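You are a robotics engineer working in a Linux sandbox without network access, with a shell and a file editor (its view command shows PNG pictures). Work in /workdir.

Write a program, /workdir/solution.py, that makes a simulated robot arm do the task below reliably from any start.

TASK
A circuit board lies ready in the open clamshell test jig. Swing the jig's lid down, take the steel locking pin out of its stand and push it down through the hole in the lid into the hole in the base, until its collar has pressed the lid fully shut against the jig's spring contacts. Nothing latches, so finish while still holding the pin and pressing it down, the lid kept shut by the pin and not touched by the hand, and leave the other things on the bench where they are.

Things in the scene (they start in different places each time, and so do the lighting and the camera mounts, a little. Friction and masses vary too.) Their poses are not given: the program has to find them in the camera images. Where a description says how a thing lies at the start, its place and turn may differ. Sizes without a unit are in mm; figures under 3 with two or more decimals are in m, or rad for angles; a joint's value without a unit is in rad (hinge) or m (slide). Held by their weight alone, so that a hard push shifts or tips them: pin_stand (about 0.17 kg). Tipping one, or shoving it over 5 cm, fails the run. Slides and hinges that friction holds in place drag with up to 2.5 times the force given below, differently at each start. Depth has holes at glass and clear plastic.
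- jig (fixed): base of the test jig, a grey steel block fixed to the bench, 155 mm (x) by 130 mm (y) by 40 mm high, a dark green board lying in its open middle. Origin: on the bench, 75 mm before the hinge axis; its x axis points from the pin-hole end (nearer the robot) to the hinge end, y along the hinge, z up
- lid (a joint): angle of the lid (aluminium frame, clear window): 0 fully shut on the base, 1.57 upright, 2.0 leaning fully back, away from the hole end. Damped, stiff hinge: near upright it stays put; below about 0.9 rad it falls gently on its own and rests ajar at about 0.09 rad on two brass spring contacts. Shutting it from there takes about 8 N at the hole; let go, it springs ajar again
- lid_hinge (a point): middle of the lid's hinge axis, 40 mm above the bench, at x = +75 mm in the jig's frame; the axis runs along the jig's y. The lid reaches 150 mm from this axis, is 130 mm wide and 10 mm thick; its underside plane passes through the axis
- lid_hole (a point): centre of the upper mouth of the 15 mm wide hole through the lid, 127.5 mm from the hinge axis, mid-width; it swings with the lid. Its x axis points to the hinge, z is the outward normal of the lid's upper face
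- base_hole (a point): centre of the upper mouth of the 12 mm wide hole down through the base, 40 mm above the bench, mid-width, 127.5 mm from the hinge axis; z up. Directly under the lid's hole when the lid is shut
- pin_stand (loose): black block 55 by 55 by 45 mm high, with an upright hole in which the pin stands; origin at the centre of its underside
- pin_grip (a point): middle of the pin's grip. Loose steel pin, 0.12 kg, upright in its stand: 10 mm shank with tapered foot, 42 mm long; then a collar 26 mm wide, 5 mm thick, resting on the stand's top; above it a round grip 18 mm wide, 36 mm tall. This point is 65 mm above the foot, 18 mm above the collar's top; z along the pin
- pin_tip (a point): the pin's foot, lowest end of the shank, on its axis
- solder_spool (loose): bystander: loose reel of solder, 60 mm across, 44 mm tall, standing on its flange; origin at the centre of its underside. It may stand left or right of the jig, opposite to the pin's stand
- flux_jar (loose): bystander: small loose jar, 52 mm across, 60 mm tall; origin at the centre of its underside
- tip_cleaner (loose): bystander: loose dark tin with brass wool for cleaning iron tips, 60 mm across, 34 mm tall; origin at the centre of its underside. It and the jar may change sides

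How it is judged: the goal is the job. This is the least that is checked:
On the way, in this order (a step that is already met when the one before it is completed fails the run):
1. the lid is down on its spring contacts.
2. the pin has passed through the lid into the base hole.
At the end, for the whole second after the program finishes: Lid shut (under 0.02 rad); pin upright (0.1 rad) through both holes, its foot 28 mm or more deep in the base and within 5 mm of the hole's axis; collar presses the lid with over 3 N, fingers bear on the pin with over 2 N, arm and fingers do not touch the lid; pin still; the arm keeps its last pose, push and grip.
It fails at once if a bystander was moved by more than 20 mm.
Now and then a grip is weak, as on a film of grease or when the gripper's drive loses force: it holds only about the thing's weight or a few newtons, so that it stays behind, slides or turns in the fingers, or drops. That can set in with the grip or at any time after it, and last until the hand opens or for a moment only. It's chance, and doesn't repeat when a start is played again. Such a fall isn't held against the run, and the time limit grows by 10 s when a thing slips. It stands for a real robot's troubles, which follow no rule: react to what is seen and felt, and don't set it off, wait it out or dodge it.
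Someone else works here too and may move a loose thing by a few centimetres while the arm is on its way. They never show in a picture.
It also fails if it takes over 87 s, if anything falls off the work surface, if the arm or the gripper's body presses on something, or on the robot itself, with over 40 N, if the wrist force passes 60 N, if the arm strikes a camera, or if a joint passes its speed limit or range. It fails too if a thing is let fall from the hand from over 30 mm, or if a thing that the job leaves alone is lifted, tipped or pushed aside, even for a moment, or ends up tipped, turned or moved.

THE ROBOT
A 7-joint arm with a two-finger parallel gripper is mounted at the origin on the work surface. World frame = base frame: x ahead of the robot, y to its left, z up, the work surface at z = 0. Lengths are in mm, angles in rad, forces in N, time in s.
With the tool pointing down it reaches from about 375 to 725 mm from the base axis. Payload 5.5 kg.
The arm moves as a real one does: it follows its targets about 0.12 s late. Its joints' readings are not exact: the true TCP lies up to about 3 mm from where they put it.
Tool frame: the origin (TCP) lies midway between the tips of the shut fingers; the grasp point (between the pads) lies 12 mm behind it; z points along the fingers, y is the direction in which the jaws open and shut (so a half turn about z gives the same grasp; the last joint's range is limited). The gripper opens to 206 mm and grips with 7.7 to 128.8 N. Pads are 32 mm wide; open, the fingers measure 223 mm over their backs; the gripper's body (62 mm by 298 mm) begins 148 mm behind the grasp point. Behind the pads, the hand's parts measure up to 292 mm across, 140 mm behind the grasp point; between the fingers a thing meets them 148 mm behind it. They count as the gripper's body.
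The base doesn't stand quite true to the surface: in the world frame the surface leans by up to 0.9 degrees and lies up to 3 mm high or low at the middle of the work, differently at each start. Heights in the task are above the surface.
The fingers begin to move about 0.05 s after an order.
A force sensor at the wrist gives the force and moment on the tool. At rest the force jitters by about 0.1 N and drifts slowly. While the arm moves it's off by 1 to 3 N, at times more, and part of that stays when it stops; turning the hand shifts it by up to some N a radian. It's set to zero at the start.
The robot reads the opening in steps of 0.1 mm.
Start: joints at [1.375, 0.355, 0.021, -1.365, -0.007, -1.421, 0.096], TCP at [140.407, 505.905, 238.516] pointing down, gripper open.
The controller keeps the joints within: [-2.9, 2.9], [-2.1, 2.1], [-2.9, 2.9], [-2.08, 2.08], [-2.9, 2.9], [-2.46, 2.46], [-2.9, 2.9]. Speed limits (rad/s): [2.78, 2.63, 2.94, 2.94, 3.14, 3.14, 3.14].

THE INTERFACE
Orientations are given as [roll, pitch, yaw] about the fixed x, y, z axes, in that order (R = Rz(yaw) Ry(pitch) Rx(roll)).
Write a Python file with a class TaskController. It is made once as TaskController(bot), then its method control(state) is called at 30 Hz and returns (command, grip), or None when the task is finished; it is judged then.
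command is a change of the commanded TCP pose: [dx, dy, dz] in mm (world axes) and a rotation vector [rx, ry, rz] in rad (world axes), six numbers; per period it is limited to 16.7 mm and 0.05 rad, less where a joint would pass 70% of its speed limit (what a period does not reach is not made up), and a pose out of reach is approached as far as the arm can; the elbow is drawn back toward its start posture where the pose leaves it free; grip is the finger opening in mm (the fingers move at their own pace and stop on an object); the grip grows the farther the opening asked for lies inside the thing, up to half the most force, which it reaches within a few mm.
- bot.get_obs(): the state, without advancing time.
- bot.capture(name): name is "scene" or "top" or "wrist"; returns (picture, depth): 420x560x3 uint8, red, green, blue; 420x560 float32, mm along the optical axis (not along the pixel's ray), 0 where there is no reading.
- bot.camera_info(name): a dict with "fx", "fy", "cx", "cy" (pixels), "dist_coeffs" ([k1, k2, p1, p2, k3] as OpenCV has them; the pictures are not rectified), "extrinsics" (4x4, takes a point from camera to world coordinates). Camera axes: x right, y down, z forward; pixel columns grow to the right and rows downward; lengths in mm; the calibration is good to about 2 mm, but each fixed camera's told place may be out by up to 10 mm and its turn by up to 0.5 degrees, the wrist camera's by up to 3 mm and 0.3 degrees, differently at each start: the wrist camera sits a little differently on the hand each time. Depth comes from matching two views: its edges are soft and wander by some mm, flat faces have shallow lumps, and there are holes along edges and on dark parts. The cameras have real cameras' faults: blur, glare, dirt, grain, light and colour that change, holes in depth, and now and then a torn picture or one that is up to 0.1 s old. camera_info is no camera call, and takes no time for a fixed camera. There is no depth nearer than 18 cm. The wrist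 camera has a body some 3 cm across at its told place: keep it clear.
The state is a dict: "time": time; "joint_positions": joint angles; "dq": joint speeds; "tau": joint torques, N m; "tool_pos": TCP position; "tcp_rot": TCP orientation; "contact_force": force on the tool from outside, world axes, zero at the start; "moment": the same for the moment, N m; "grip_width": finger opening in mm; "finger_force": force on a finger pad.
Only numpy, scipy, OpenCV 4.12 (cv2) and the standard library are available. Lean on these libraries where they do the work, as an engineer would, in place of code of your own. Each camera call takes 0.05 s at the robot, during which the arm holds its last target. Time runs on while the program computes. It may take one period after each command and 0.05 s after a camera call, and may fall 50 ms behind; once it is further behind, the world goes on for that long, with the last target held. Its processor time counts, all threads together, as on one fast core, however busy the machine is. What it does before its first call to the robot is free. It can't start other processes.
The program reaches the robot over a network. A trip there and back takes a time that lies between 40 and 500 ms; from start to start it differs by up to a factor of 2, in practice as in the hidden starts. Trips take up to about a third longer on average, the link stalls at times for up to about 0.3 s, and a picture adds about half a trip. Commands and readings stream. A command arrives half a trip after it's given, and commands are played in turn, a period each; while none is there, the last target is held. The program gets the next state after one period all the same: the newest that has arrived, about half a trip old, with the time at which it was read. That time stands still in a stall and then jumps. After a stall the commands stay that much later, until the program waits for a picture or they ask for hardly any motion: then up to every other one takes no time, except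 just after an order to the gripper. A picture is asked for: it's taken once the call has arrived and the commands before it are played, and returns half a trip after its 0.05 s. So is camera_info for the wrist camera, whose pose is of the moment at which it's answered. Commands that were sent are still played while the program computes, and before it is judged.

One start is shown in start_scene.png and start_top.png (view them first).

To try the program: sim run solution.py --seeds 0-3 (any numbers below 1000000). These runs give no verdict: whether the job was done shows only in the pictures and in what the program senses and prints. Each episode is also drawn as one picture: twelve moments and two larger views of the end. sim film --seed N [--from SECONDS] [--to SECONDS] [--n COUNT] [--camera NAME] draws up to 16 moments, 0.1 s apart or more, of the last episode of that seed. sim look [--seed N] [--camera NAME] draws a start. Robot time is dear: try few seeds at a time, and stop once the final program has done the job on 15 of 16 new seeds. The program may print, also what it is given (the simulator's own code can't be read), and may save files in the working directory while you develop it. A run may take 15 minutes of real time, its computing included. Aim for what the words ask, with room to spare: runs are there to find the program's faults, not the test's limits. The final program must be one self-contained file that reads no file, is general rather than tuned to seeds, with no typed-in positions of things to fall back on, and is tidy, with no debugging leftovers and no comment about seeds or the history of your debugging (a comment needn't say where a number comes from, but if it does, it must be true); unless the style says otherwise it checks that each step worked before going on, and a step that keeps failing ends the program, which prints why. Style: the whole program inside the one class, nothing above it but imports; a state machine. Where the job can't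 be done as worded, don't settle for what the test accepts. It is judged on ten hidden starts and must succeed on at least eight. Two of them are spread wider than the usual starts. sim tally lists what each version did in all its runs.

View /workdir/start_scene.png

View /workdir/start_top.png

```bash
cd /workdir; ls -la; sim --help; sim run --help; sim look --help; sim film --help; nproc; python3 -c "import matplotlib; print(matplotlib.__version__)"
```

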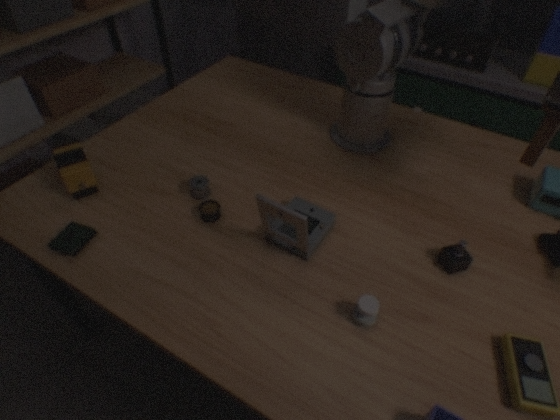

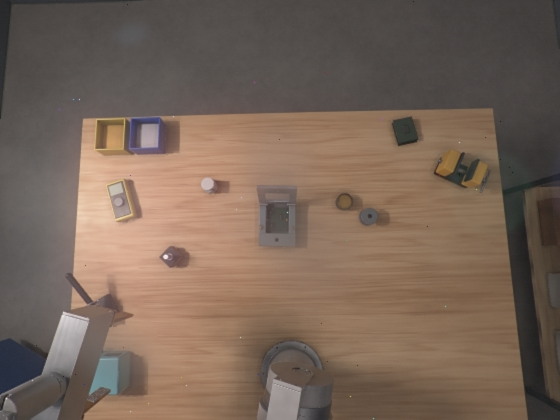

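```text
total 568
drwxr-xr-x  3 agent agent   4096 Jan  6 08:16 .
drwxr-xr-x 23 root  root    4096 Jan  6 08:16 ..
drwxr-xr-x  2 agent agent   4096 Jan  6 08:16 pics
-rw-r--r--  1 agent agent 343596 Jan  1  1970 start_scene.png
-rw-r--r--  1 agent agent 224212 Jan  1  1970 start_top.png
usage: sim [-h] {run,look,film,tally} ...

positional arguments:
  {run,look,film,tally}

options:
  -h, --help            show this help message and exit
usage: sim run [-h] [--seeds SEEDS] [--film] program

positional arguments:
  program

options:
  -h, --help     show this help message and exit
  --seeds SEEDS
  --film
usage: sim look [-h] [--seed SEED] [--camera CAMERA]

options:
  -h, --help       show this help message and exit
  --seed SEED
  --camera CAMERA
usage: sim film [-h] [--seed SEED] [--from START] [--to STOP] [--n N]
                [--camera CAMERA]

options:
  -h, --help       show this help message and exit
  --seed SEED
  --from START
  --to STOP
  --n N
  --camera CAMERA
4
Traceback (most recent call last):
  File "<string>", line 1, in <module>
    import matplotlib; print(matplotlib.__version__)
    ^^^^^^^^^^^^^^^^^
ModuleNotFoundError: No module named 'matplotlib'
```

```bash
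cd /workdir; mkdir -p dev; cat > dev/probe.py <<'E'
import numpy as np, pickle, time
from scipy.spatial.transform import Rotation as Ro
class TaskController:
    def __init__(s,bot):
        s.bot=bot; s.g=s.run(); s.D=[]
    def control(s,st):
        s.st=st
        return next(s.g,None)
    def snap(s,n):
        t0=s.bot.get_obs()['time']
        im,d=s.bot.capture(n); t1=s.bot.get_obs()['time']; ci=s.bot.camera_info(n); o=s.bot.get_obs()
        s.D.append(dict(n=n,im=im,d=d,ci=ci,o=o)); print(n,t0,t1,o['time'])
    def run(s):
        print(s.st)
        for n in('top','scene','wrist'):
            s.snap(n); print(s.D[-1]['ci'])
        p=np.array(s.st['tool_pos'],float)
        R=Ro.from_euler('xyz',s.st['tcp_rot'])
        for tp,yaw in(([400,250,300],None),([500,0,300],None)):
            d=np.array(tp)-p
            for i in range(60): yield list(d/60)+[0,0,-0.6/60],206
            for i in range(20): yield [0]*6,206
            p=np.array(tp,float); s.snap('wrist'); print(s.st)
        s.snap('top');s.snap('scene')
        pickle.dump(s.D,open('/workdir/dev/probe_%d.pkl'%(time.time()%1e6),'wb'))
E
sim run dev/probe.py --seeds 0; ls dev pics; for i in 1 2 3 4 5 6; do sim look --seed $i --camera top; done
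```

```text
seed 0: ran (7.65 s)
  peaks (forces smoothed over 0.04 s; joint_speed as a share of its limit): {'wrist_N': 3.09, 'joint_speed': 0.14}
  printed:
    {'time': 0.0, 'joint_positions': array([ 1.37449608,  0.35517552,  0.02126675, -1.36592172, -0.00733318,
           -1.42150839,  0.09550696]), 'dq': array([-1.70370432e-03, -6.86370557e-04, -1.52654750e-03, -6.48449154e-04,
            7.98993937e-04,  3.77605675e-03,  1.66614398e-05]), 'tau': array([-5.25416523e-02, -6.46163853e+01, -3.70340331e+00,  3.77500796e+01,
           -2.12754008e+00, -2.82824284e-02,  5.52030434e-02]), 'tool_pos': array([140.27199355, 505.52333388, 238.10347004]), 'tcp_rot': array([-3.14153795e+00,  9.44637932e-04,  1.30002647e+00]), 'contact_force': array([0., 0., 0.]), 'moment': array([-0.00301075, -0.00194746, -0.00452864]), 'finger_force': 0.0, 'grip_width': 205.653}
    top 0.0 0.1 0.1
    {'fx': 342.83375, 'fy': 342.37875, 'cx': 279.4825, 'cy': 208.345, 'dist_coeffs': array([-0.05131,  0.06301, -0.00028,  0.00131, -0.0217 ]), 'extrinsics': array([[-1.01766496e-02, -9.92286528e-01,  1.23547083e-01,
             4.22702619e+02],
           [-9.99925841e-01,  1.09249937e-02,  5.38118055e-03,
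             5.93174477e+00],
           [-6.68942407e-03, -1.23483159e-01, -9.92324121e-01,
             1.25546054e+03],
           [ 0.00000000e+00,  0.00000000e+00,  0.00000000e+00,
             1.00000000e+00]])}
    scene 0.1 0.225 0.225
    {'fx': 376.075, 'fy': 375.90000000000003, 'cx': 280.375, 'cy': 209.85, 'dist_coeffs': array([-0.028 ,  0.0185,  0.    ,  0.    ,  0.    ]), 'extrinsics': array([[-4.96201474e-01,  6.25336939e-01, -6.02277186e-01,
             1.10727463e+03],
           [ 8.68017421e-01,  3.71828356e-01, -3.29073594e-01,
             3.34400741e+02],
           [ 1.81618618e-02, -6.86073893e-01, -7.27305136e-01,
             7.94748494e+02],
           [ 0.00000000e+00,  0.00000000e+00,  0.00000000e+00,
             1.00000000e+00]])}
    wrist 0.225 0.35 0.4
    {'fx': 341.18, 'fy': 340.7075, 'cx': 278.8, 'cy': 209.32500000000002, 'dist_coeffs': array([-0.05417,  0.0625 ,  0.00023,  0.00026, -0.02093]), 'extrinsics': array([[ 9.63854189e-01, -2.60164863e-01, -5.74399381e-02,
             1.84543215e+02],
           [-2.66426393e-01, -9.42341070e-01, -2.02509963e-01,
             5.76592287e+02],
           [-1.44203588e-03,  2.10493592e-01, -9.77594174e-01,
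             4.96260029e+02],
           [ 0.00000000e+00,  0.00000000e+00,  0.00000000e+00,
             1.00000000e+00]])}
    wrist 3.0667 3.2083 3.25
    {'time': 3.0667, 'joint_positions': array([ 0.78481584,  0.27678192, -0.17055476, -1.32359606,  0.04749539,
           -1.54837733, -0.08304986]), 'dq': array([-0.05290296, -0.0019076 ,  0.05550592, -0.02162937, -0.02655573,
            0.00035703,  0.01861742]), 'tau': array([-19.05550549, -93.20246011,   9.62644666,  20.28398292,
            -7.20962813,  -3.81289838,   0.52359544]), 'tool_pos': array([399.03515277, 251.5862537 , 298.94214592]), 'tcp_rot': array([-3.14023864,  0.00321567,  0.70246495]), 'contact_force': array([ 2.50857271, -0.75777129, -0.54533769]), 'moment': array([-0.04888316, -0.07646605, -0.0282319 ]), 'finger_force': 0.0, 'grip_width': 205.653}
    wrist 5.9083 6.05 6.0917
    {'time': 5.9083, 'joint_positions': array([ 0.21140764,  0.33969133, -0.172716  , -1.23693923,  0.05823104,
           -1.57089316, -0.05293976]), 'dq': array([-0.05679749, -0.03347728,  0.07330981, -0.01976644, -0.03510508,
           -0.00108959,  0.02185663]), 'tau': array([-18.75928316, -88.50268869,   9.26055777,  19.89240584,
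            -7.1572006 ,  -2.83366349,   0.51374938]), 'tool_pos': array([499.84667327,   1.50738232, 300.08756555]), 'tcp_rot': array([-3.14059090e+00,  1.19600982e-03,  1.01255879e-01]), 'contact_force': array([ 3.1193171 , -3.14976506, -0.14165761]), 'moment': array([-0.11424487, -0.08760935, -0.02849185]), 'finger_force': 0.0, 'grip_width': 205.653}
    top 6.0917 6.2167 6.2167
    scene 6.2167 6.3333 6.3333
seed 0 drawn, picture: /workdir/pics/film_1_0.png
1 run
dev:
probe.py
probe_223491.pkl

pics:
film_1_0.png
picture: /workdir/pics/look_1.png
picture: /workdir/pics/look_2.png
picture: /workdir/pics/look_3.png
picture: /workdir/pics/look_4.png
picture: /workdir/pics/look_5.png
picture: /workdir/pics/look_6.png
```

```bash
cd /workdir; cat > dev/v.py <<'E'
import pickle,sys,cv2,numpy as np
D=pickle.load(open(sys.argv[1],'rb'))
rows=[]
for e in D:
    K=e['ci'];d=e['d']
    u,v=np.meshgrid(np.arange(560.),np.arange(420.))
    n=cv2.undistortPoints(np.stack([u,v],-1).reshape(-1,1,2),np.array([[K['fx'],0,K['cx']],[0,K['fy'],K['cy']],[0,0,1]]),K['dist_coeffs']).reshape(420,560,2)
    P=np.dstack([n*d[...,None],d])@K['extrinsics'][:3,:3].T+K['extrinsics'][:3,3]
    h=cv2.applyColorMap(np.clip((P[...,2]+20)*1.6,0,255).astype(np.uint8),cv2.COLORMAP_TURBO);h[d==0]=0
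    rows.append(np.hstack([e['im'][...,::-1],h]))
sel=[int(a) for a in sys.argv[2].split(',')]
cv2.imwrite('dev/v.png',cv2.resize(np.vstack([rows[i] for i in sel]),None,fx=1.5,fy=1.5))
E
python3 dev/v.py dev/probe_*.pkl 0,3,4
python3 -c "
import cv2,numpy as np
I=[cv2.imread('pics/look_%d.png'%i) for i in range(1,7)];print(I[0].shape)
cv2.imwrite('dev/looks.png',np.vstack([np.hstack(I[:3]),np.hstack(I[3:])]))"
```

View /workdir/dev/v.png

View /workdir/dev/looks.png

View /workdir/pics/film_1_0.png

```text
(420, 560, 3)
```

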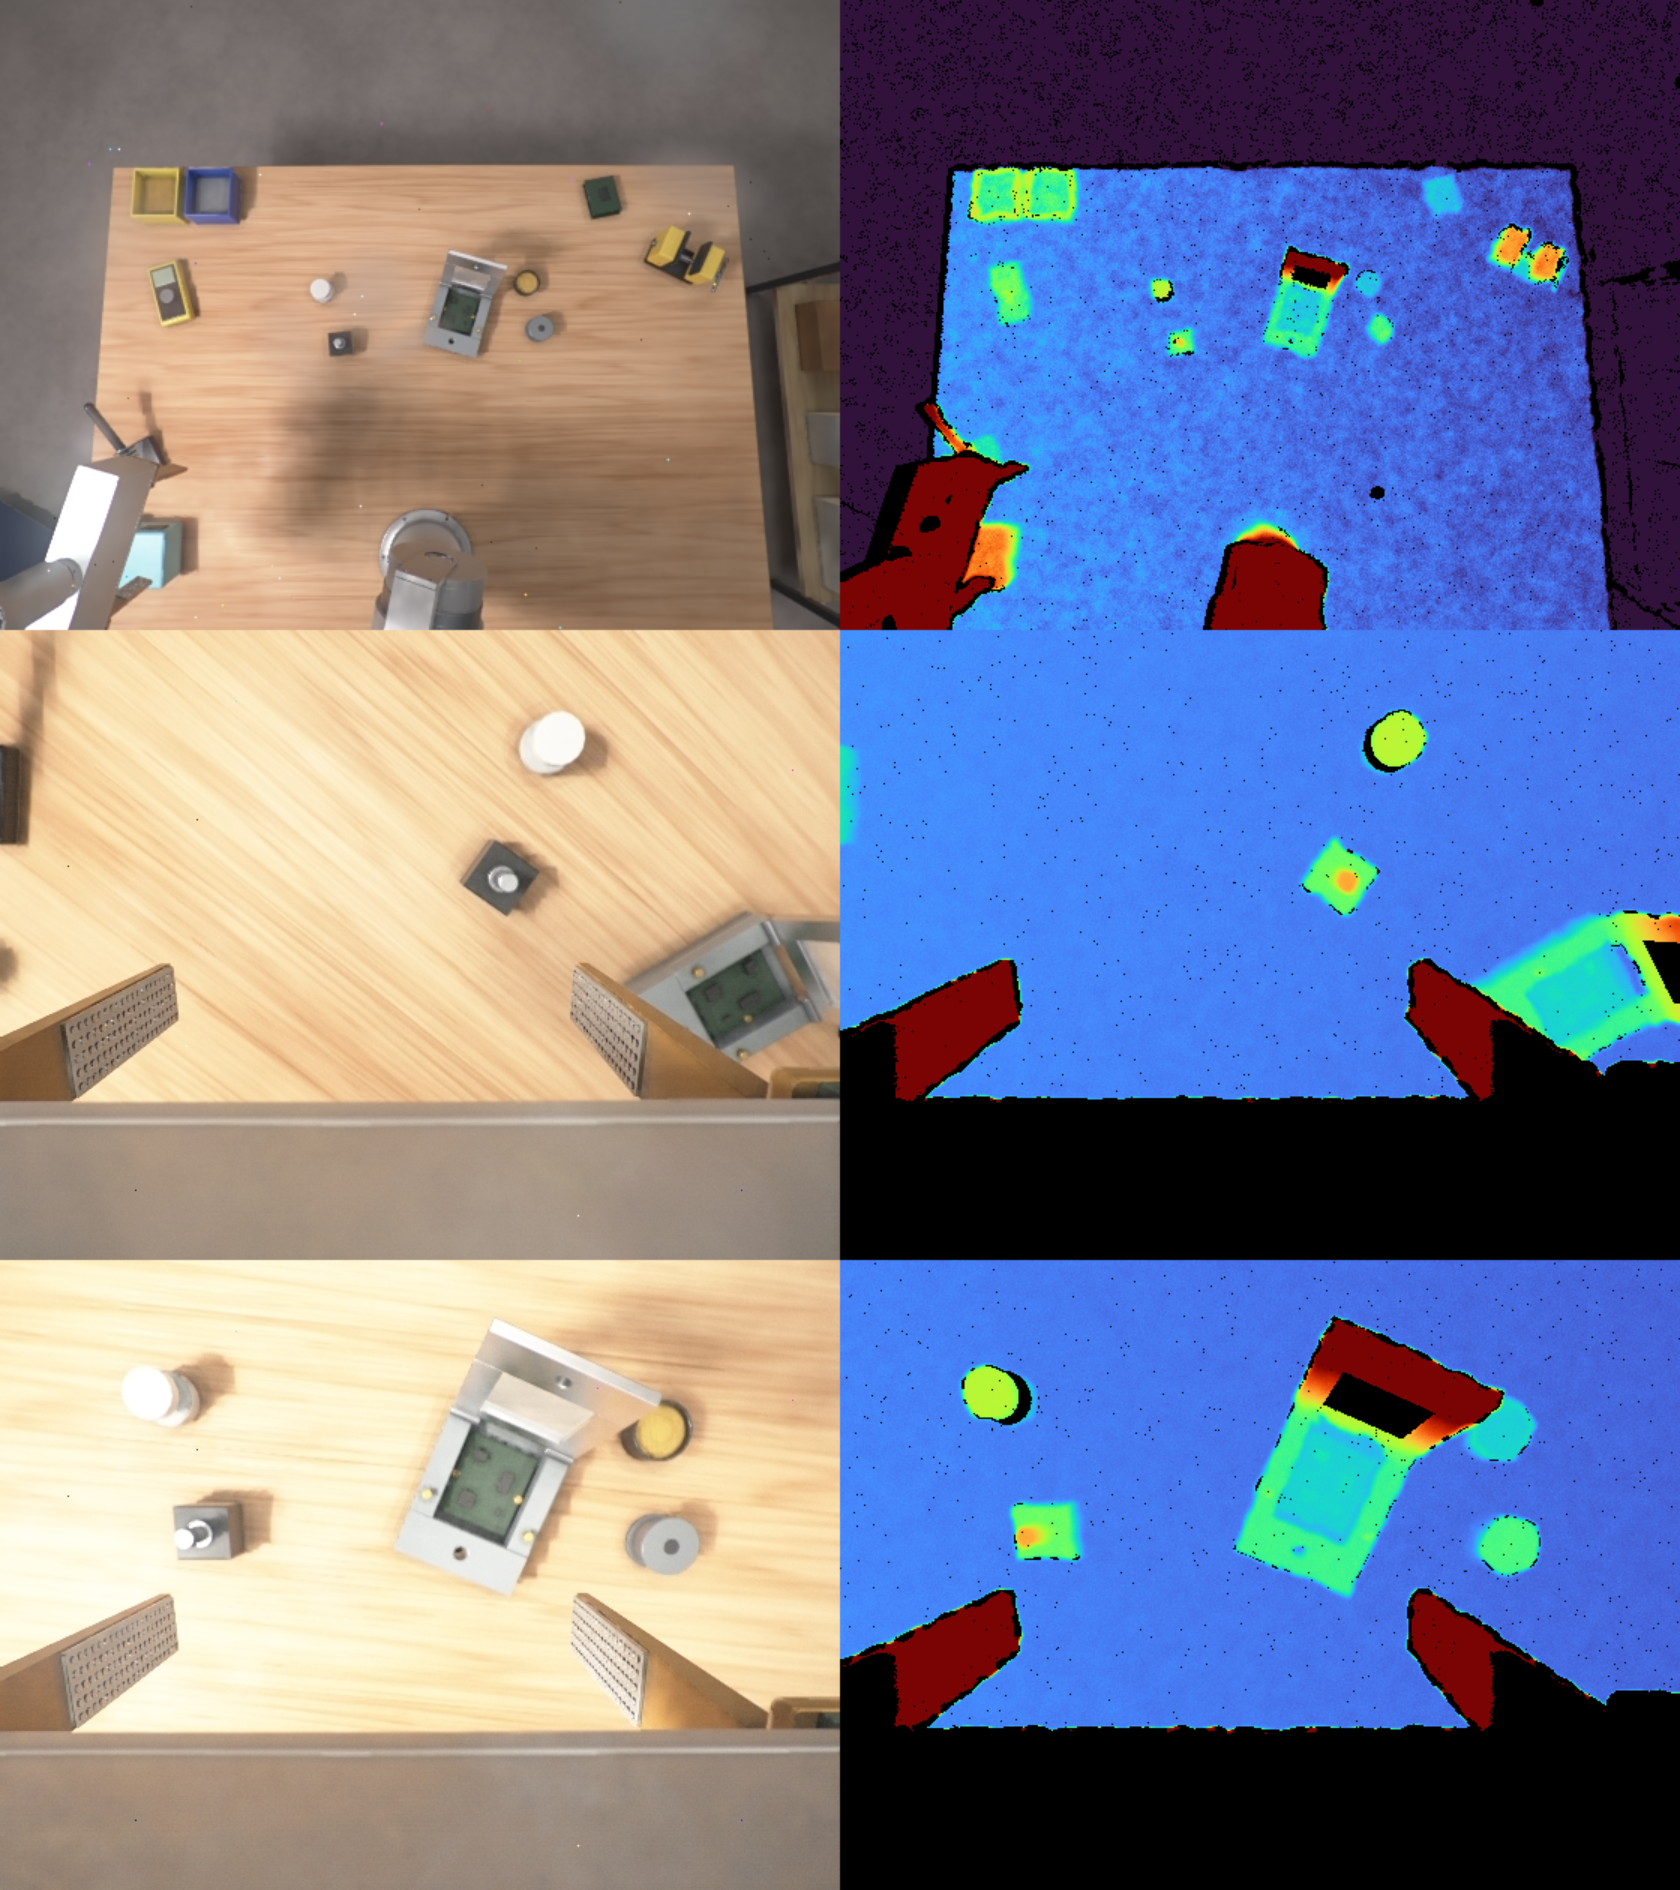

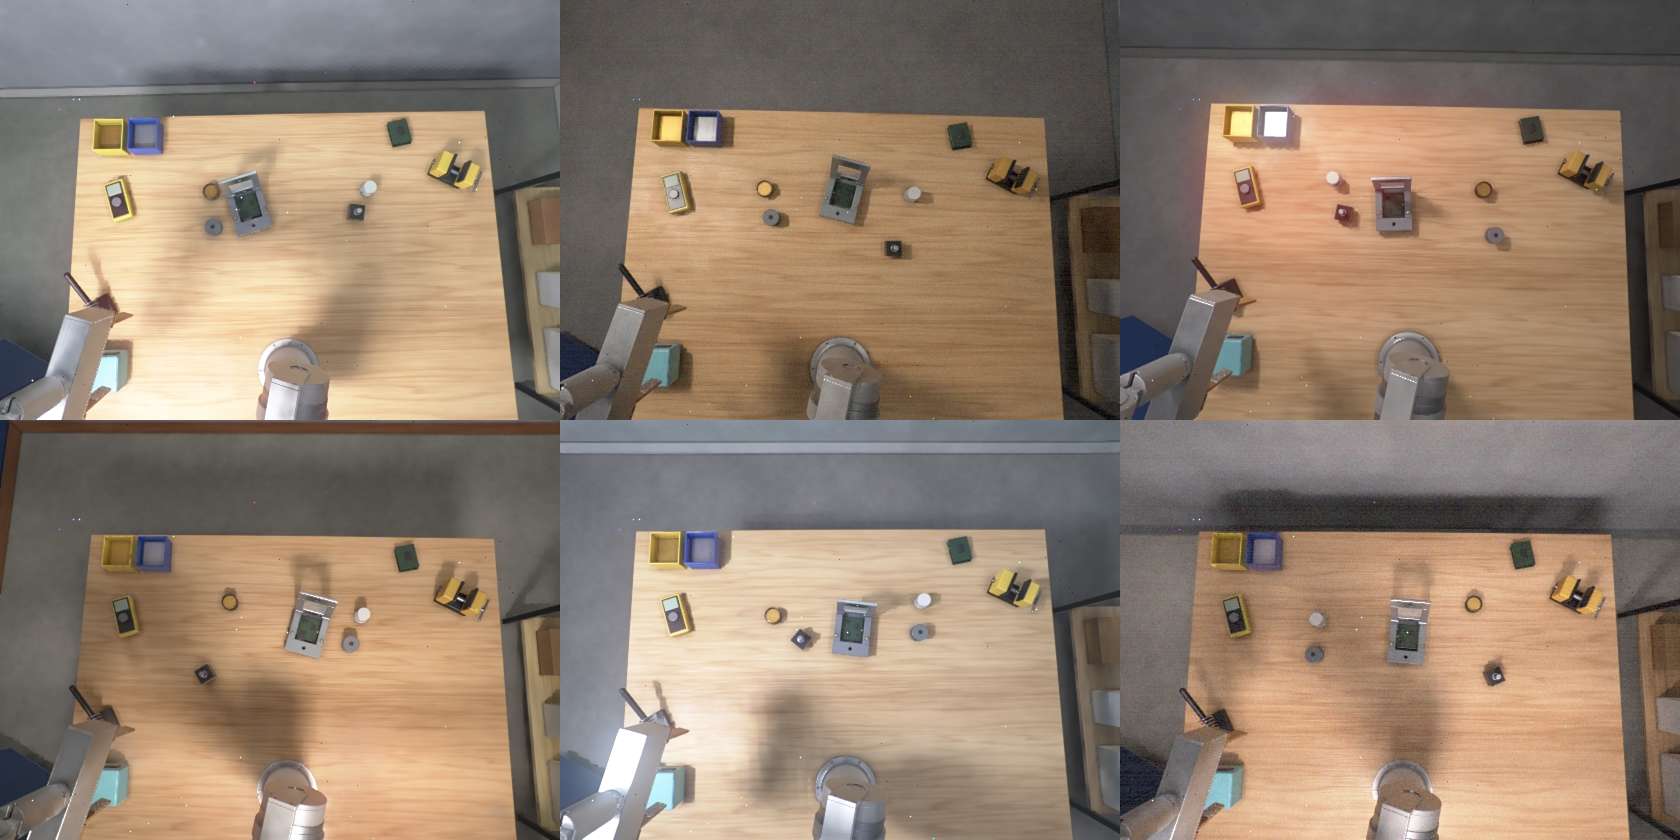

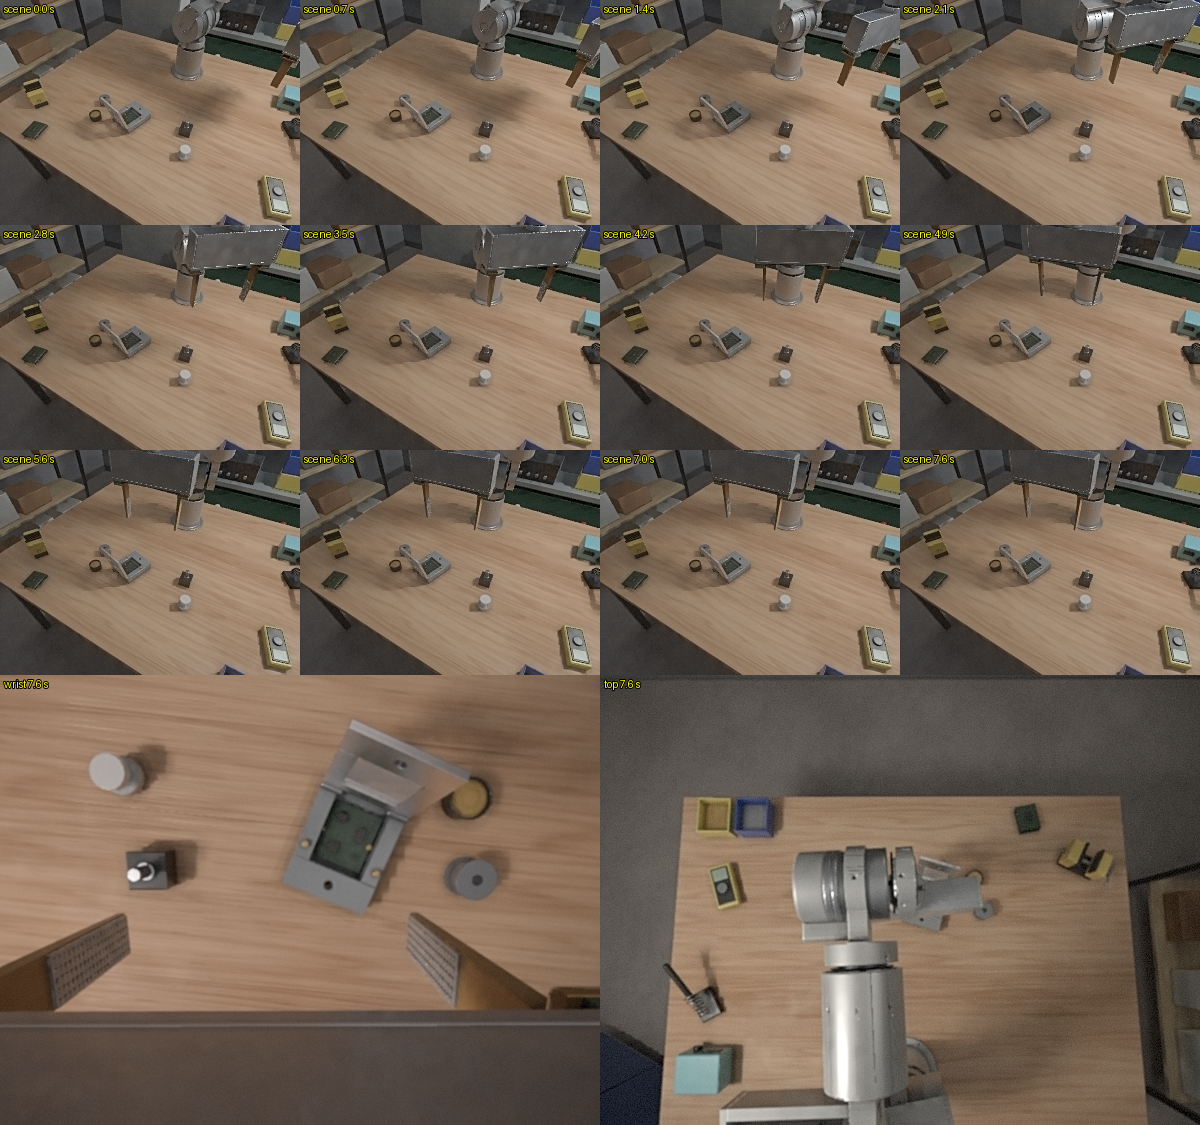

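```bash
cd /workdir; cat > dev/a.py <<'E'
import pickle,glob,cv2,numpy as np
from scipy.spatial.transform import Rotation as Ro
np.set_printoptions(precision=3,suppress=True)
D=pickle.load(open(glob.glob('dev/probe_*.pkl')[0],'rb'))
outs=[]
for e in D:
    K=e['ci'];d=e['d'];o=e['o']
    u,v=np.meshgrid(np.arange(560.),np.arange(420.))
    n=cv2.undistortPoints(np.stack([u,v],-1).reshape(-1,1,2),np.array([[K['fx'],0,K['cx']],[0,K['fy'],K['cy']],[0,0,1]]),K['dist_coeffs']).reshape(420,560,2)
    P=np.dstack([n*d[...,None],d])@K['extrinsics'][:3,:3].T+K['extrinsics'][:3,3]
    Q=P[(d>0)&(abs(P[...,2])<25)&(P[...,0]>250)&(P[...,0]<750)&(abs(P[...,1])<400)]
    if len(Q)>500:
        A=np.c_[Q[:,0]-500,Q[:,1],np.ones(len(Q))];m=np.ones(len(Q),bool)
        for i in range(5):
            c=np.linalg.lstsq(A[m],Q[m,2],rcond=None)[0];r=Q[:,2]-A@c;m=abs(r)<2.5*r[m].std()
        print(e['n'],c*[1000,1000,1],r[m].std())
    if e['n']=='wrist':
        T=np.eye(4);T[:3,:3]=Ro.from_euler('xyz',o['tcp_rot']).as_matrix();T[:3,3]=o['tool_pos']
        M=np.linalg.inv(T)@K['extrinsics'];print(M[:3,3],Ro.from_matrix(M[:3,:3]).as_euler('xyz',degrees=True))
        L=(P-T[:3,3])@T[:3,:3]
        for s in(1,-1):
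            F=L[(d>0)&(L[...,2]<5)&(L[...,2]>-40)&(L[...,1]*s>80)]
            print(' finger',np.percentile(F,[2,50,98],axis=0).T.ravel())
    if e is D[0] or e is D[4]:
        h=P[...,2]-(c[0]*(P[...,0]-500)+c[1]*P[...,1]+c[2])
        s=2;G=np.zeros((500,900,3),np.uint8)
        ok=(d>0)&(P[...,0]>300)&(P[...,0]<749)&(abs(P[...,1])<300)
        col=cv2.applyColorMap(np.clip((h+20)*2,0,255).astype(np.uint8),cv2.COLORMAP_TURBO)
        for p,cc in sorted(zip(P[ok].tolist(),col[ok].tolist()),key=lambda t:t[0][2]): cv2.circle(G,(int((300-p[1])*1.5),int((750-p[0])*1.1)),2 if e['n']=='top' else 1,cc,-1)
        outs.append(G)
cv2.imwrite('dev/v.png',np.vstack(outs))
E
python3 dev/a.py
```

View /workdir/dev/v.png

```text
top [-0.985  9.859  2.598] 3.355913431777541
scene [-6.95  14.623 14.851] 2.2006485819727493
wrist [-1.559  6.753  3.716] 0.8991155583613482
[  79.898   23.652 -257.937] [-12.136  -0.076  89.938]
 finger [-33.491   4.182  15.777 102.555 103.924 130.254 -39.162 -23.827   2.709]
 finger [ -25.848    1.549   14.833 -121.913 -104.311 -102.592  -39.412  -24.303
    0.478]
wrist [-3.028  7.127  3.593] 1.0178520372488553
[  79.926   23.629 -257.868] [-12.143  -0.075  89.937]
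 finger [-23.663   4.177  15.439 102.721 103.769 118.658 -39.486 -24.232   0.708]
 finger [ -27.179    1.564   14.749 -123.187 -104.489 -102.839  -39.453  -24.263
    1.29 ]
wrist [-3.941  8.837  3.044] 1.0176168347014591
[  79.902   23.641 -257.943] [-12.135  -0.074  89.938]
 finger [-29.314   4.194  15.478 102.705 103.844 123.252 -39.273 -23.349   2.005]
 finger [ -25.788    1.475   14.945 -135.363 -104.449 -102.748  -39.46   -24.351
    1.468]
top [-0.793 10.912  3.013] 3.356977709404538
scene [-7.68  14.224 14.871] 2.2150022162811203
```

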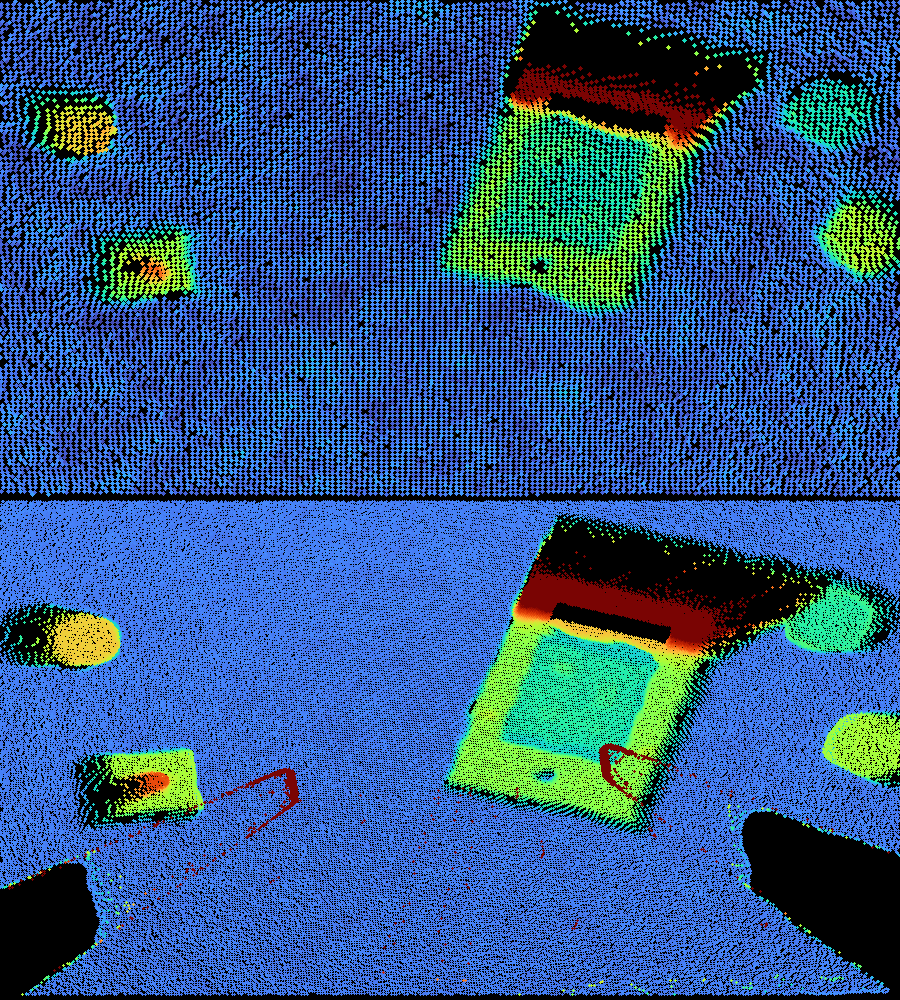

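```bash
cd /workdir; cat > solution.py <<'E'
import cv2
import numpy as np
from scipy import ndimage
from scipy.spatial.transform import Rotation


class TaskController:
    DT = 1 / 30
    BASE_H = 40.0
    HOLE_TO_HINGE = 127.5
    PIN_TOP = 86.0

    def __init__(self, bot):
        self.bot = bot
        self.obs = bot.get_obs()
        self.cmd_pos, self.cmd_rot = self.tool_pose()
        self.grip = 206.0
        self.rays = {}
        self.mount = None
        self.plane = np.zeros(3)
        self.state = "survey"
        self.steps = self.survey()

    def control(self, state):
        self.obs = state
        while self.state is not None:
            try:
                return next(self.steps), self.grip
            except StopIteration as end:
                self.state = end.value
                print(f"{self.obs['time']:.1f} {self.state}")
                if self.state is not None:
                    self.steps = getattr(self, self.state)()
        return None

    def survey(self):
        view = self.look("top")
        self.jig, self.jig_yaw = self.fit_jig(view, np.array([550.0, 0]), 400, np.arange(-1.0, 1.01, 0.05), 4.0)
        self.stands = self.stand_candidates(view)
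        print(self.jig, self.jig_yaw, self.lid_angle(view), self.stands)
        self.grip = 120
        yield from self.move(self.in_jig(-60, 0, 240), self.down(self.jig_yaw), 350)
        yield from self.settle()
        view = self.look("wrist")
        self.jig, self.jig_yaw = self.fit_jig(view, self.jig, 160, self.jig_yaw + np.arange(-0.15, 0.151, 0.01), 1.5)
        self.lid = self.lid_angle(view)
        print(self.jig, self.jig_yaw, self.lid, self.plane)
        self.grip = 60
        yield from self.move(self.in_jig(-52.5, 0, 100), self.down(self.jig_yaw))
        yield from self.settle()
        view = self.look("wrist")
        self.hole = self.find_hole(view)
        print("hole", self.hole, self.in_jig(-52.5, 0, 40))
        self.jig = self.hole[:2] + 52.5 * np.array([np.cos(self.jig_yaw), np.sin(self.jig_yaw)])
        return "close_lid"

    def close_lid(self):
        rot = self.down(self.jig_yaw + np.pi / 2)
        def pose(a):
            opening = np.interp(a, [0.9, 2.0], [50, 150])
            x = 75 + 10 * np.sin(a) - min(128 * np.cos(a), 150 * np.cos(a))
            return x - opening / 2, 40 + 128 * np.sin(a) + 10 * np.cos(a), opening
        x, h, self.grip = pose(self.lid)
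        yield from self.move(self.in_jig(-52.5, 0, 220), self.cmd_rot)
        yield from self.move(self.in_jig(x + 18, 0, 220), rot)
        yield from self.move(self.in_jig(x + 18, 0, h), rot)
        yield from self.settle()
        self.look("scene")
        yield from self.move(self.in_jig(x, 0, h), rot, 40)
        for a in np.arange(self.lid, 0.5, -0.6 * self.DT):
            x, h, self.grip = pose(a)
            yield self.step_to(self.in_jig(x, 0, h), rot)
        yield from self.move(self.in_jig(x, 0, h + 45), rot)
        self.grip = 120
        yield from self.move(self.in_jig(-52.5, 0, 160), self.down(self.jig_yaw))
        yield from self.settle()
        print("lid", self.lid_angle(self.look("wrist")))
        return "pick"

    def pick(self):
        xy = self.stands[0]
        rot = self.down(self.jig_yaw)
        self.grip = 70
        for h in (160, 110):
            yield from self.move(self.above(xy, h), rot)
            yield from self.settle()
            xy = self.find_pin(self.look("wrist"), xy)[:2]
            print("pin", xy)
        yield from self.move(self.above(xy, 54), rot, 80)
        yield from self.settle()
        print("pin", self.find_pin(self.look("wrist"), xy))
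        self.grip = 0
        yield from self.wait(1.2)
        self.look("wrist")
        yield from self.move(self.above(xy, 130), rot, 80)
        yield from self.settle()
        self.look("wrist")
        yield from self.move(self.above(self.hole[:2], 130), rot, 150)
        yield from self.settle()
        self.look("wrist")
        self.look("scene")
        f0 = self.force()
        for i in range(250):
            f = self.force() - f0
            if f[2] > 20: break
            yield self.step_to(self.cmd_pos - [0, 0, 0.5 if i < 115 else 0.15], rot)
        yield from self.wait(1)
        self.look("wrist")

    # Geometry

    def tool_pose(self):
        return np.array(self.obs["tool_pos"], float), Rotation.from_euler("xyz", self.obs["tcp_rot"])

    def force(self):
        return np.array(self.obs["contact_force"], float)

    def above(self, xy, height):
        return np.array([xy[0], xy[1], self.plane @ [xy[0], xy[1], 1] + height])

    def height(self, points):
        return points[..., 2] - points[..., :2] @ self.plane[:2] - self.plane[2]

    def in_jig(self, x, y, height):
        c, s = np.cos(self.jig_yaw), np.sin(self.jig_yaw)
        return self.above(self.jig + [c * x - s * y, s * x + c * y], height)

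    def jig_coords(self, points):
        c, s = np.cos(self.jig_yaw), np.sin(self.jig_yaw)
        d = points[..., :2] - self.jig
        return d @ [c, s], d @ [-s, c]

    def down(self, yaw):
        return Rotation.from_euler("xyz", [np.pi, 0, yaw])

    # Motion

    def step_to(self, pos, rot):
        shift = pos - self.cmd_pos
        turn = (rot * self.cmd_rot.inv()).as_rotvec()
        self.cmd_pos, self.cmd_rot = np.array(pos, float), rot
        return np.concatenate([shift, turn])

    def wait(self, seconds):
        for _ in range(round(seconds / self.DT)):
            yield np.zeros(6)

    def move(self, pos, rot, speed=250.0):
        p0, r0 = self.cmd_pos, self.cmd_rot
        a, b = (np.array([np.hypot(p[0], p[1]), np.arctan2(p[1], p[0]), p[2]]) for p in (p0, pos))
        turn = (rot * r0.inv()).as_rotvec()
        length = np.linalg.norm(pos - p0)
        seconds = max(np.pi / 2 * max(length / speed, np.linalg.norm(turn) / 1.3), np.sqrt(length / 200))
        n = max(int(np.ceil(seconds / self.DT)), 1)
        for i in range(1, n + 1):
            s = (1 - np.cos(np.pi * i / n)) / 2
            r, t, z = a + s * (b - a)
            yield self.step_to(np.array([r * np.cos(t), r * np.sin(t), z]), Rotation.from_rotvec(s * turn) * r0)

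    def settle(self):
        yield from self.wait(0.6)
        print("  err", np.round(self.tool_pose()[0] - self.cmd_pos, 2))

    # Vision

    def look(self, name):
        if name not in self.rays:
            info = self.bot.camera_info(name)
            K = np.array([[info["fx"], 0, info["cx"]], [0, info["fy"], info["cy"]], [0, 0, 1]])
            pixels = np.mgrid[:420, :560][::-1].reshape(2, -1).T.astype(np.float32)
            flat = cv2.undistortPoints(pixels[:, None], K, np.array(info["dist_coeffs"])).reshape(420, 560, 2)
            self.rays[name] = dict(rays=np.dstack([flat, np.ones((420, 560))]), K=K,
                                   dist=np.array(info["dist_coeffs"]), pose=np.array(info["extrinsics"]))
            if name == "wrist":
                self.obs = self.bot.get_obs()
                self.mount = np.linalg.inv(self.tool_matrix()) @ self.rays[name]["pose"]
        cam = self.rays[name]
        picture, depth = self.bot.capture(name)
        self.obs = self.bot.get_obs()
        pose = self.tool_matrix() @ self.mount if name == "wrist" else cam["pose"]
        points = (cam["rays"] * depth[..., None]) @ pose[:3, :3].T + pose[:3, 3]
        view = dict(cam, picture=picture, valid=depth > 0, points=points, pose=pose, tool=self.tool_matrix())
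        if name != "scene":
            self.fit_bench(view)
        view["h"] = self.height(points)
        return view

    def tool_matrix(self):
        pos, rot = self.tool_pose()
        T = np.eye(4)
        T[:3, :3], T[:3, 3] = rot.as_matrix(), pos
        return T

    def fit_bench(self, view):
        p = view["points"][::4, ::4][view["valid"][::4, ::4]]
        p = p[(abs(p[:, 2]) < 25) & (p[:, 0] > 200) & (np.hypot(p[:, 0], p[:, 1]) < 800)]
        if len(p) < 500:
            return
        A = np.c_[p[:, :2], np.ones(len(p))]
        keep = abs(p[:, 2] - np.median(p[:, 2])) < 10
        for _ in range(4):
            self.plane = np.linalg.lstsq(A[keep], p[keep, 2], rcond=None)[0]
            miss = abs(p[:, 2] - A @ self.plane)
            keep = miss < 3.5 * np.median(miss)

    def height_map(self, view, centre, half, cell):
        """Mean height per cell of a square of bench (NaN where nothing was seen)."""
        n = int(2 * half / cell)
        ok = view["valid"] & (view["h"] < 205) & (view["h"] > -20)
        ij = np.floor((view["points"][ok][:, :2] - centre + half) / cell).astype(int)
        inside = ((ij >= 0) & (ij < n)).all(1)
        index = ij[inside] @ [n, 1]
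        count = np.bincount(index, minlength=n * n)
        total = np.bincount(index, view["h"][ok][inside], n * n)
        return np.where(count > 0, total / np.maximum(count, 1), np.nan).reshape(n, n)

    def fit_jig(self, view, centre, half, yaws, cell):
        grid = self.height_map(view, centre, half, cell)
        evidence = (((grid > 22) & (grid < 55)) * 1.0 - (grid < 22)).astype(np.float32)
        k = int(120 / cell)
        u, v = np.mgrid[-k:k + 1, -k:k + 1] * cell
        best = (-np.inf,)
        for yaw in yaws:
            x, y = u * np.cos(yaw) + v * np.sin(yaw), v * np.cos(yaw) - u * np.sin(yaw)
            outside = np.maximum(-77.5 - x, abs(y) - 65)
            shape = np.clip(-outside / cell, -1, 1) * (outside < 15) * (x < 70)
            score = cv2.filter2D(evidence, -1, shape.astype(np.float32), borderType=cv2.BORDER_CONSTANT)
            i = np.unravel_index(score.argmax(), score.shape)
            if score[i] > best[0]:
                best = (score[i], centre - half + (np.array(i) + 0.5) * cell, yaw)
        return best[1:]

    def lid_angle(self, view):
        x, y = self.jig_coords(view["points"])
        along, up = 75 - x, view["h"] - self.BASE_H
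        radius = np.hypot(along, up)
        on = view["valid"] & (abs(y) < 55) & (radius > 105) & (radius < 148) & (up > 8)
        if on.sum() < 20:
            return None
        angle = np.median(np.arctan2(up[on], along[on]))
        camera = view["pose"][:3, 3]
        camera_angle = np.arctan2(self.height(camera) - self.BASE_H, 75 - self.jig_coords(camera)[0])
        return angle - (10 / 127 if camera_angle > angle else 0)

    def stand_candidates(self, view):
        p, h = view["points"], view["h"]
        x, y = self.jig_coords(p)
        raised = view["valid"] & (h > 25) & (h < 110) & (p[..., 0] > 150) & (np.hypot(p[..., 0], p[..., 1]) < 800)
        raised &= (abs(y) > 75) | (x < -90) | (x > 160)
        labels, n = ndimage.label(raised)
        grey = view["picture"].mean(2)
        bench = np.median(grey[view["valid"] & (abs(h) < 8)])
        found = []
        for i in range(1, n + 1):
            m = labels == i
            if m.sum() < 80: continue
            xy = np.median(p[m][:, :2], 0)
            size = np.percentile(np.linalg.norm(p[m][:, :2] - xy, axis=1), 95)
            mid, peak = np.percentile(h[m], [50, 97])
            shade = np.median(grey[m]) / bench
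            cost = abs(size - 33) / 8 + abs(mid - 46) / 6 + max(0, 18 - (peak - mid)) / 6 + max(0, shade - 0.4) / 0.2
            print("  cand", np.round([*xy, size, mid, peak, shade, cost], 2))
            found.append((cost, xy))
        return [xy for _, xy in sorted(found, key=lambda f: f[0])[:3]]

    def on_plane(self, view, pixel, height):
        ray = view["pose"][:3, :3] @ np.append(cv2.undistortPoints(np.array([[pixel]], float), view["K"], view["dist"])[0, 0], 1)
        origin = view["pose"][:3, 3]
        return origin + ray * (height - self.height(origin)) / (ray[2] - ray[:2] @ self.plane[:2])

    def find_hole(self, view):
        guess = self.in_jig(-52.5, 0, 40)
        u, v = np.mgrid[-25:25.1:0.5, -25:25.1:0.5]
        world = guess + np.dstack([u, v, 0 * u])
        local = (world.reshape(-1, 3) - view["pose"][:3, 3]) @ view["pose"][:3, :3]
        px = cv2.projectPoints(local, np.zeros(3), np.zeros(3), view["K"], view["dist"])[0].reshape(*u.shape, 2).astype(np.float32)
        patch = cv2.remap(view["picture"].mean(2).astype(np.float32), px, None, cv2.INTER_LINEAR)
        r = np.hypot(*np.mgrid[-10:10.1:0.5, -10:10.1:0.5])
        score = cv2.matchTemplate(patch, np.clip(r - 5.5, 0, 1).astype(np.float32), cv2.TM_CCOEFF_NORMED)
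        i, j = np.unravel_index(score.argmax(), score.shape)
        print("  hole score", score.max())
        return world[i + 20, j + 20]

    def find_pin(self, view, xy):
        p, h = view["points"], view["h"]
        local = (p - view["tool"][:3, 3]) @ view["tool"][:3, :3]
        m = view["valid"] & (h > 76) & (h < 95) & (np.linalg.norm(p[..., :2] - xy, axis=-1) < 70) & ((local[..., 2] > 8) | (abs(local[..., 1]) < 25))
        labels, n = ndimage.label(m)
        m = labels == 1 + np.argmax(np.bincount(labels.ravel())[1:])
        return p[m].mean(0)
E
cat > dev/wrap.py <<'E'

import pickle as _pk, time as _tm
_Base = TaskController
class _Spy:
    def __init__(s,bot,o): s.b=bot; s.o=o
    def get_obs(s): return s.b.get_obs()
    def camera_info(s,n):
        ci=s.b.camera_info(n); s.o._ci[n]=(ci,s.b.get_obs()); return ci
    def capture(s,n):
        im,d=s.b.capture(n); s.o._pics.append(dict(n=n,im=im,d=d,o=s.b.get_obs(),state=s.o.state,at={k:v for k,v in vars(s.o).items() if k in('jig','jig_yaw','hole','grip','plane','pin','held','mount')})); return im,d
class TaskController(_Base):
    def __init__(s,bot):
        s._pics=[];s._log=[];s._ci={};s._name='/workdir/dev/rec/%d.pkl'%(_tm.time()*10%1e7); print('REC',s._name)
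        _Base.__init__(s,_Spy(bot,s))
    def control(s,st):
        try: r=_Base.control(s,st)
        except Exception:
            import traceback; print(traceback.format_exc()); r=None
        s._log.append((dict(st),s.state,s.cmd_pos.copy(),s.grip))
        if r is None: _pk.dump(dict(pics=s._pics,log=s._log,ci=s._ci),open(s._name,'wb'))
        return r
E
mkdir -p dev/rec; cat solution.py dev/wrap.py > dev/run.py; sim run dev/run.py --seeds 1
```

```text
seed 1: ran (39.98 s, 0.33 s of it while the program computed)
  peaks (forces smoothed over 0.04 s; joint_speed as a share of its limit): {'wrist_N': 31.37, 'joint_speed': 0.38}
  printed:
    REC /workdir/dev/rec/2236715.pkl
      cand [ 640.33 -298.7    30.9    55.49   63.72    1.15    7.21]
      cand [ 5.5116e+02 -2.4599e+02  3.3580e+01  4.5550e+01  7.2280e+01  3.8000e-01
      1.5000e-01]
      cand [507.04 278.27  30.18  39.37  47.6    0.6    4.1 ]
      cand [2.4835e+02 6.9317e+02 5.0230e+01 7.8050e+01 1.0678e+02 4.8000e-01
     7.8900e+00]
    [560. 146.] 0.30000000000000115 1.705839637761041 [array([ 551.15574812, -245.99093443]), array([507.04132273, 278.26841137]), array([ 640.33163395, -298.70382981])]
      err [0.05 1.14 0.33]
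    [559.75 129.25] 0.27000000000000124 1.7386011675706299 [-1.59308467e-02 -3.75557010e-03  1.11924920e+01]
      err [ 0.62  1.9  -0.16]
      hole score 0.85218376
    hole [513.65202794 116.24659957  42.36175591] [509.15202794 115.24659957  42.36175591]
    5.2 close_lid
      err [0.13 0.23 0.74]
      err [-0.29  0.65 -0.86]
    lid 0.08938396699747533
    15.1 pick
      err [ 1.21  0.83 -0.98]
    pin [ 555.15971418 -259.07302702]
      err [ 0.73  0.37 -0.03]
    pin [ 554.5936007  -260.28110388]
      err [-0.24  0.53 -0.47]
    pin [ 555.58956388 -260.26423967   86.33856968]
      err [0.41 0.3  0.34]
      err [-0.43 -0.14  0.64]
    38.6 None
seed 1 drawn, picture: /workdir/pics/film_2_1.png
1 run
```

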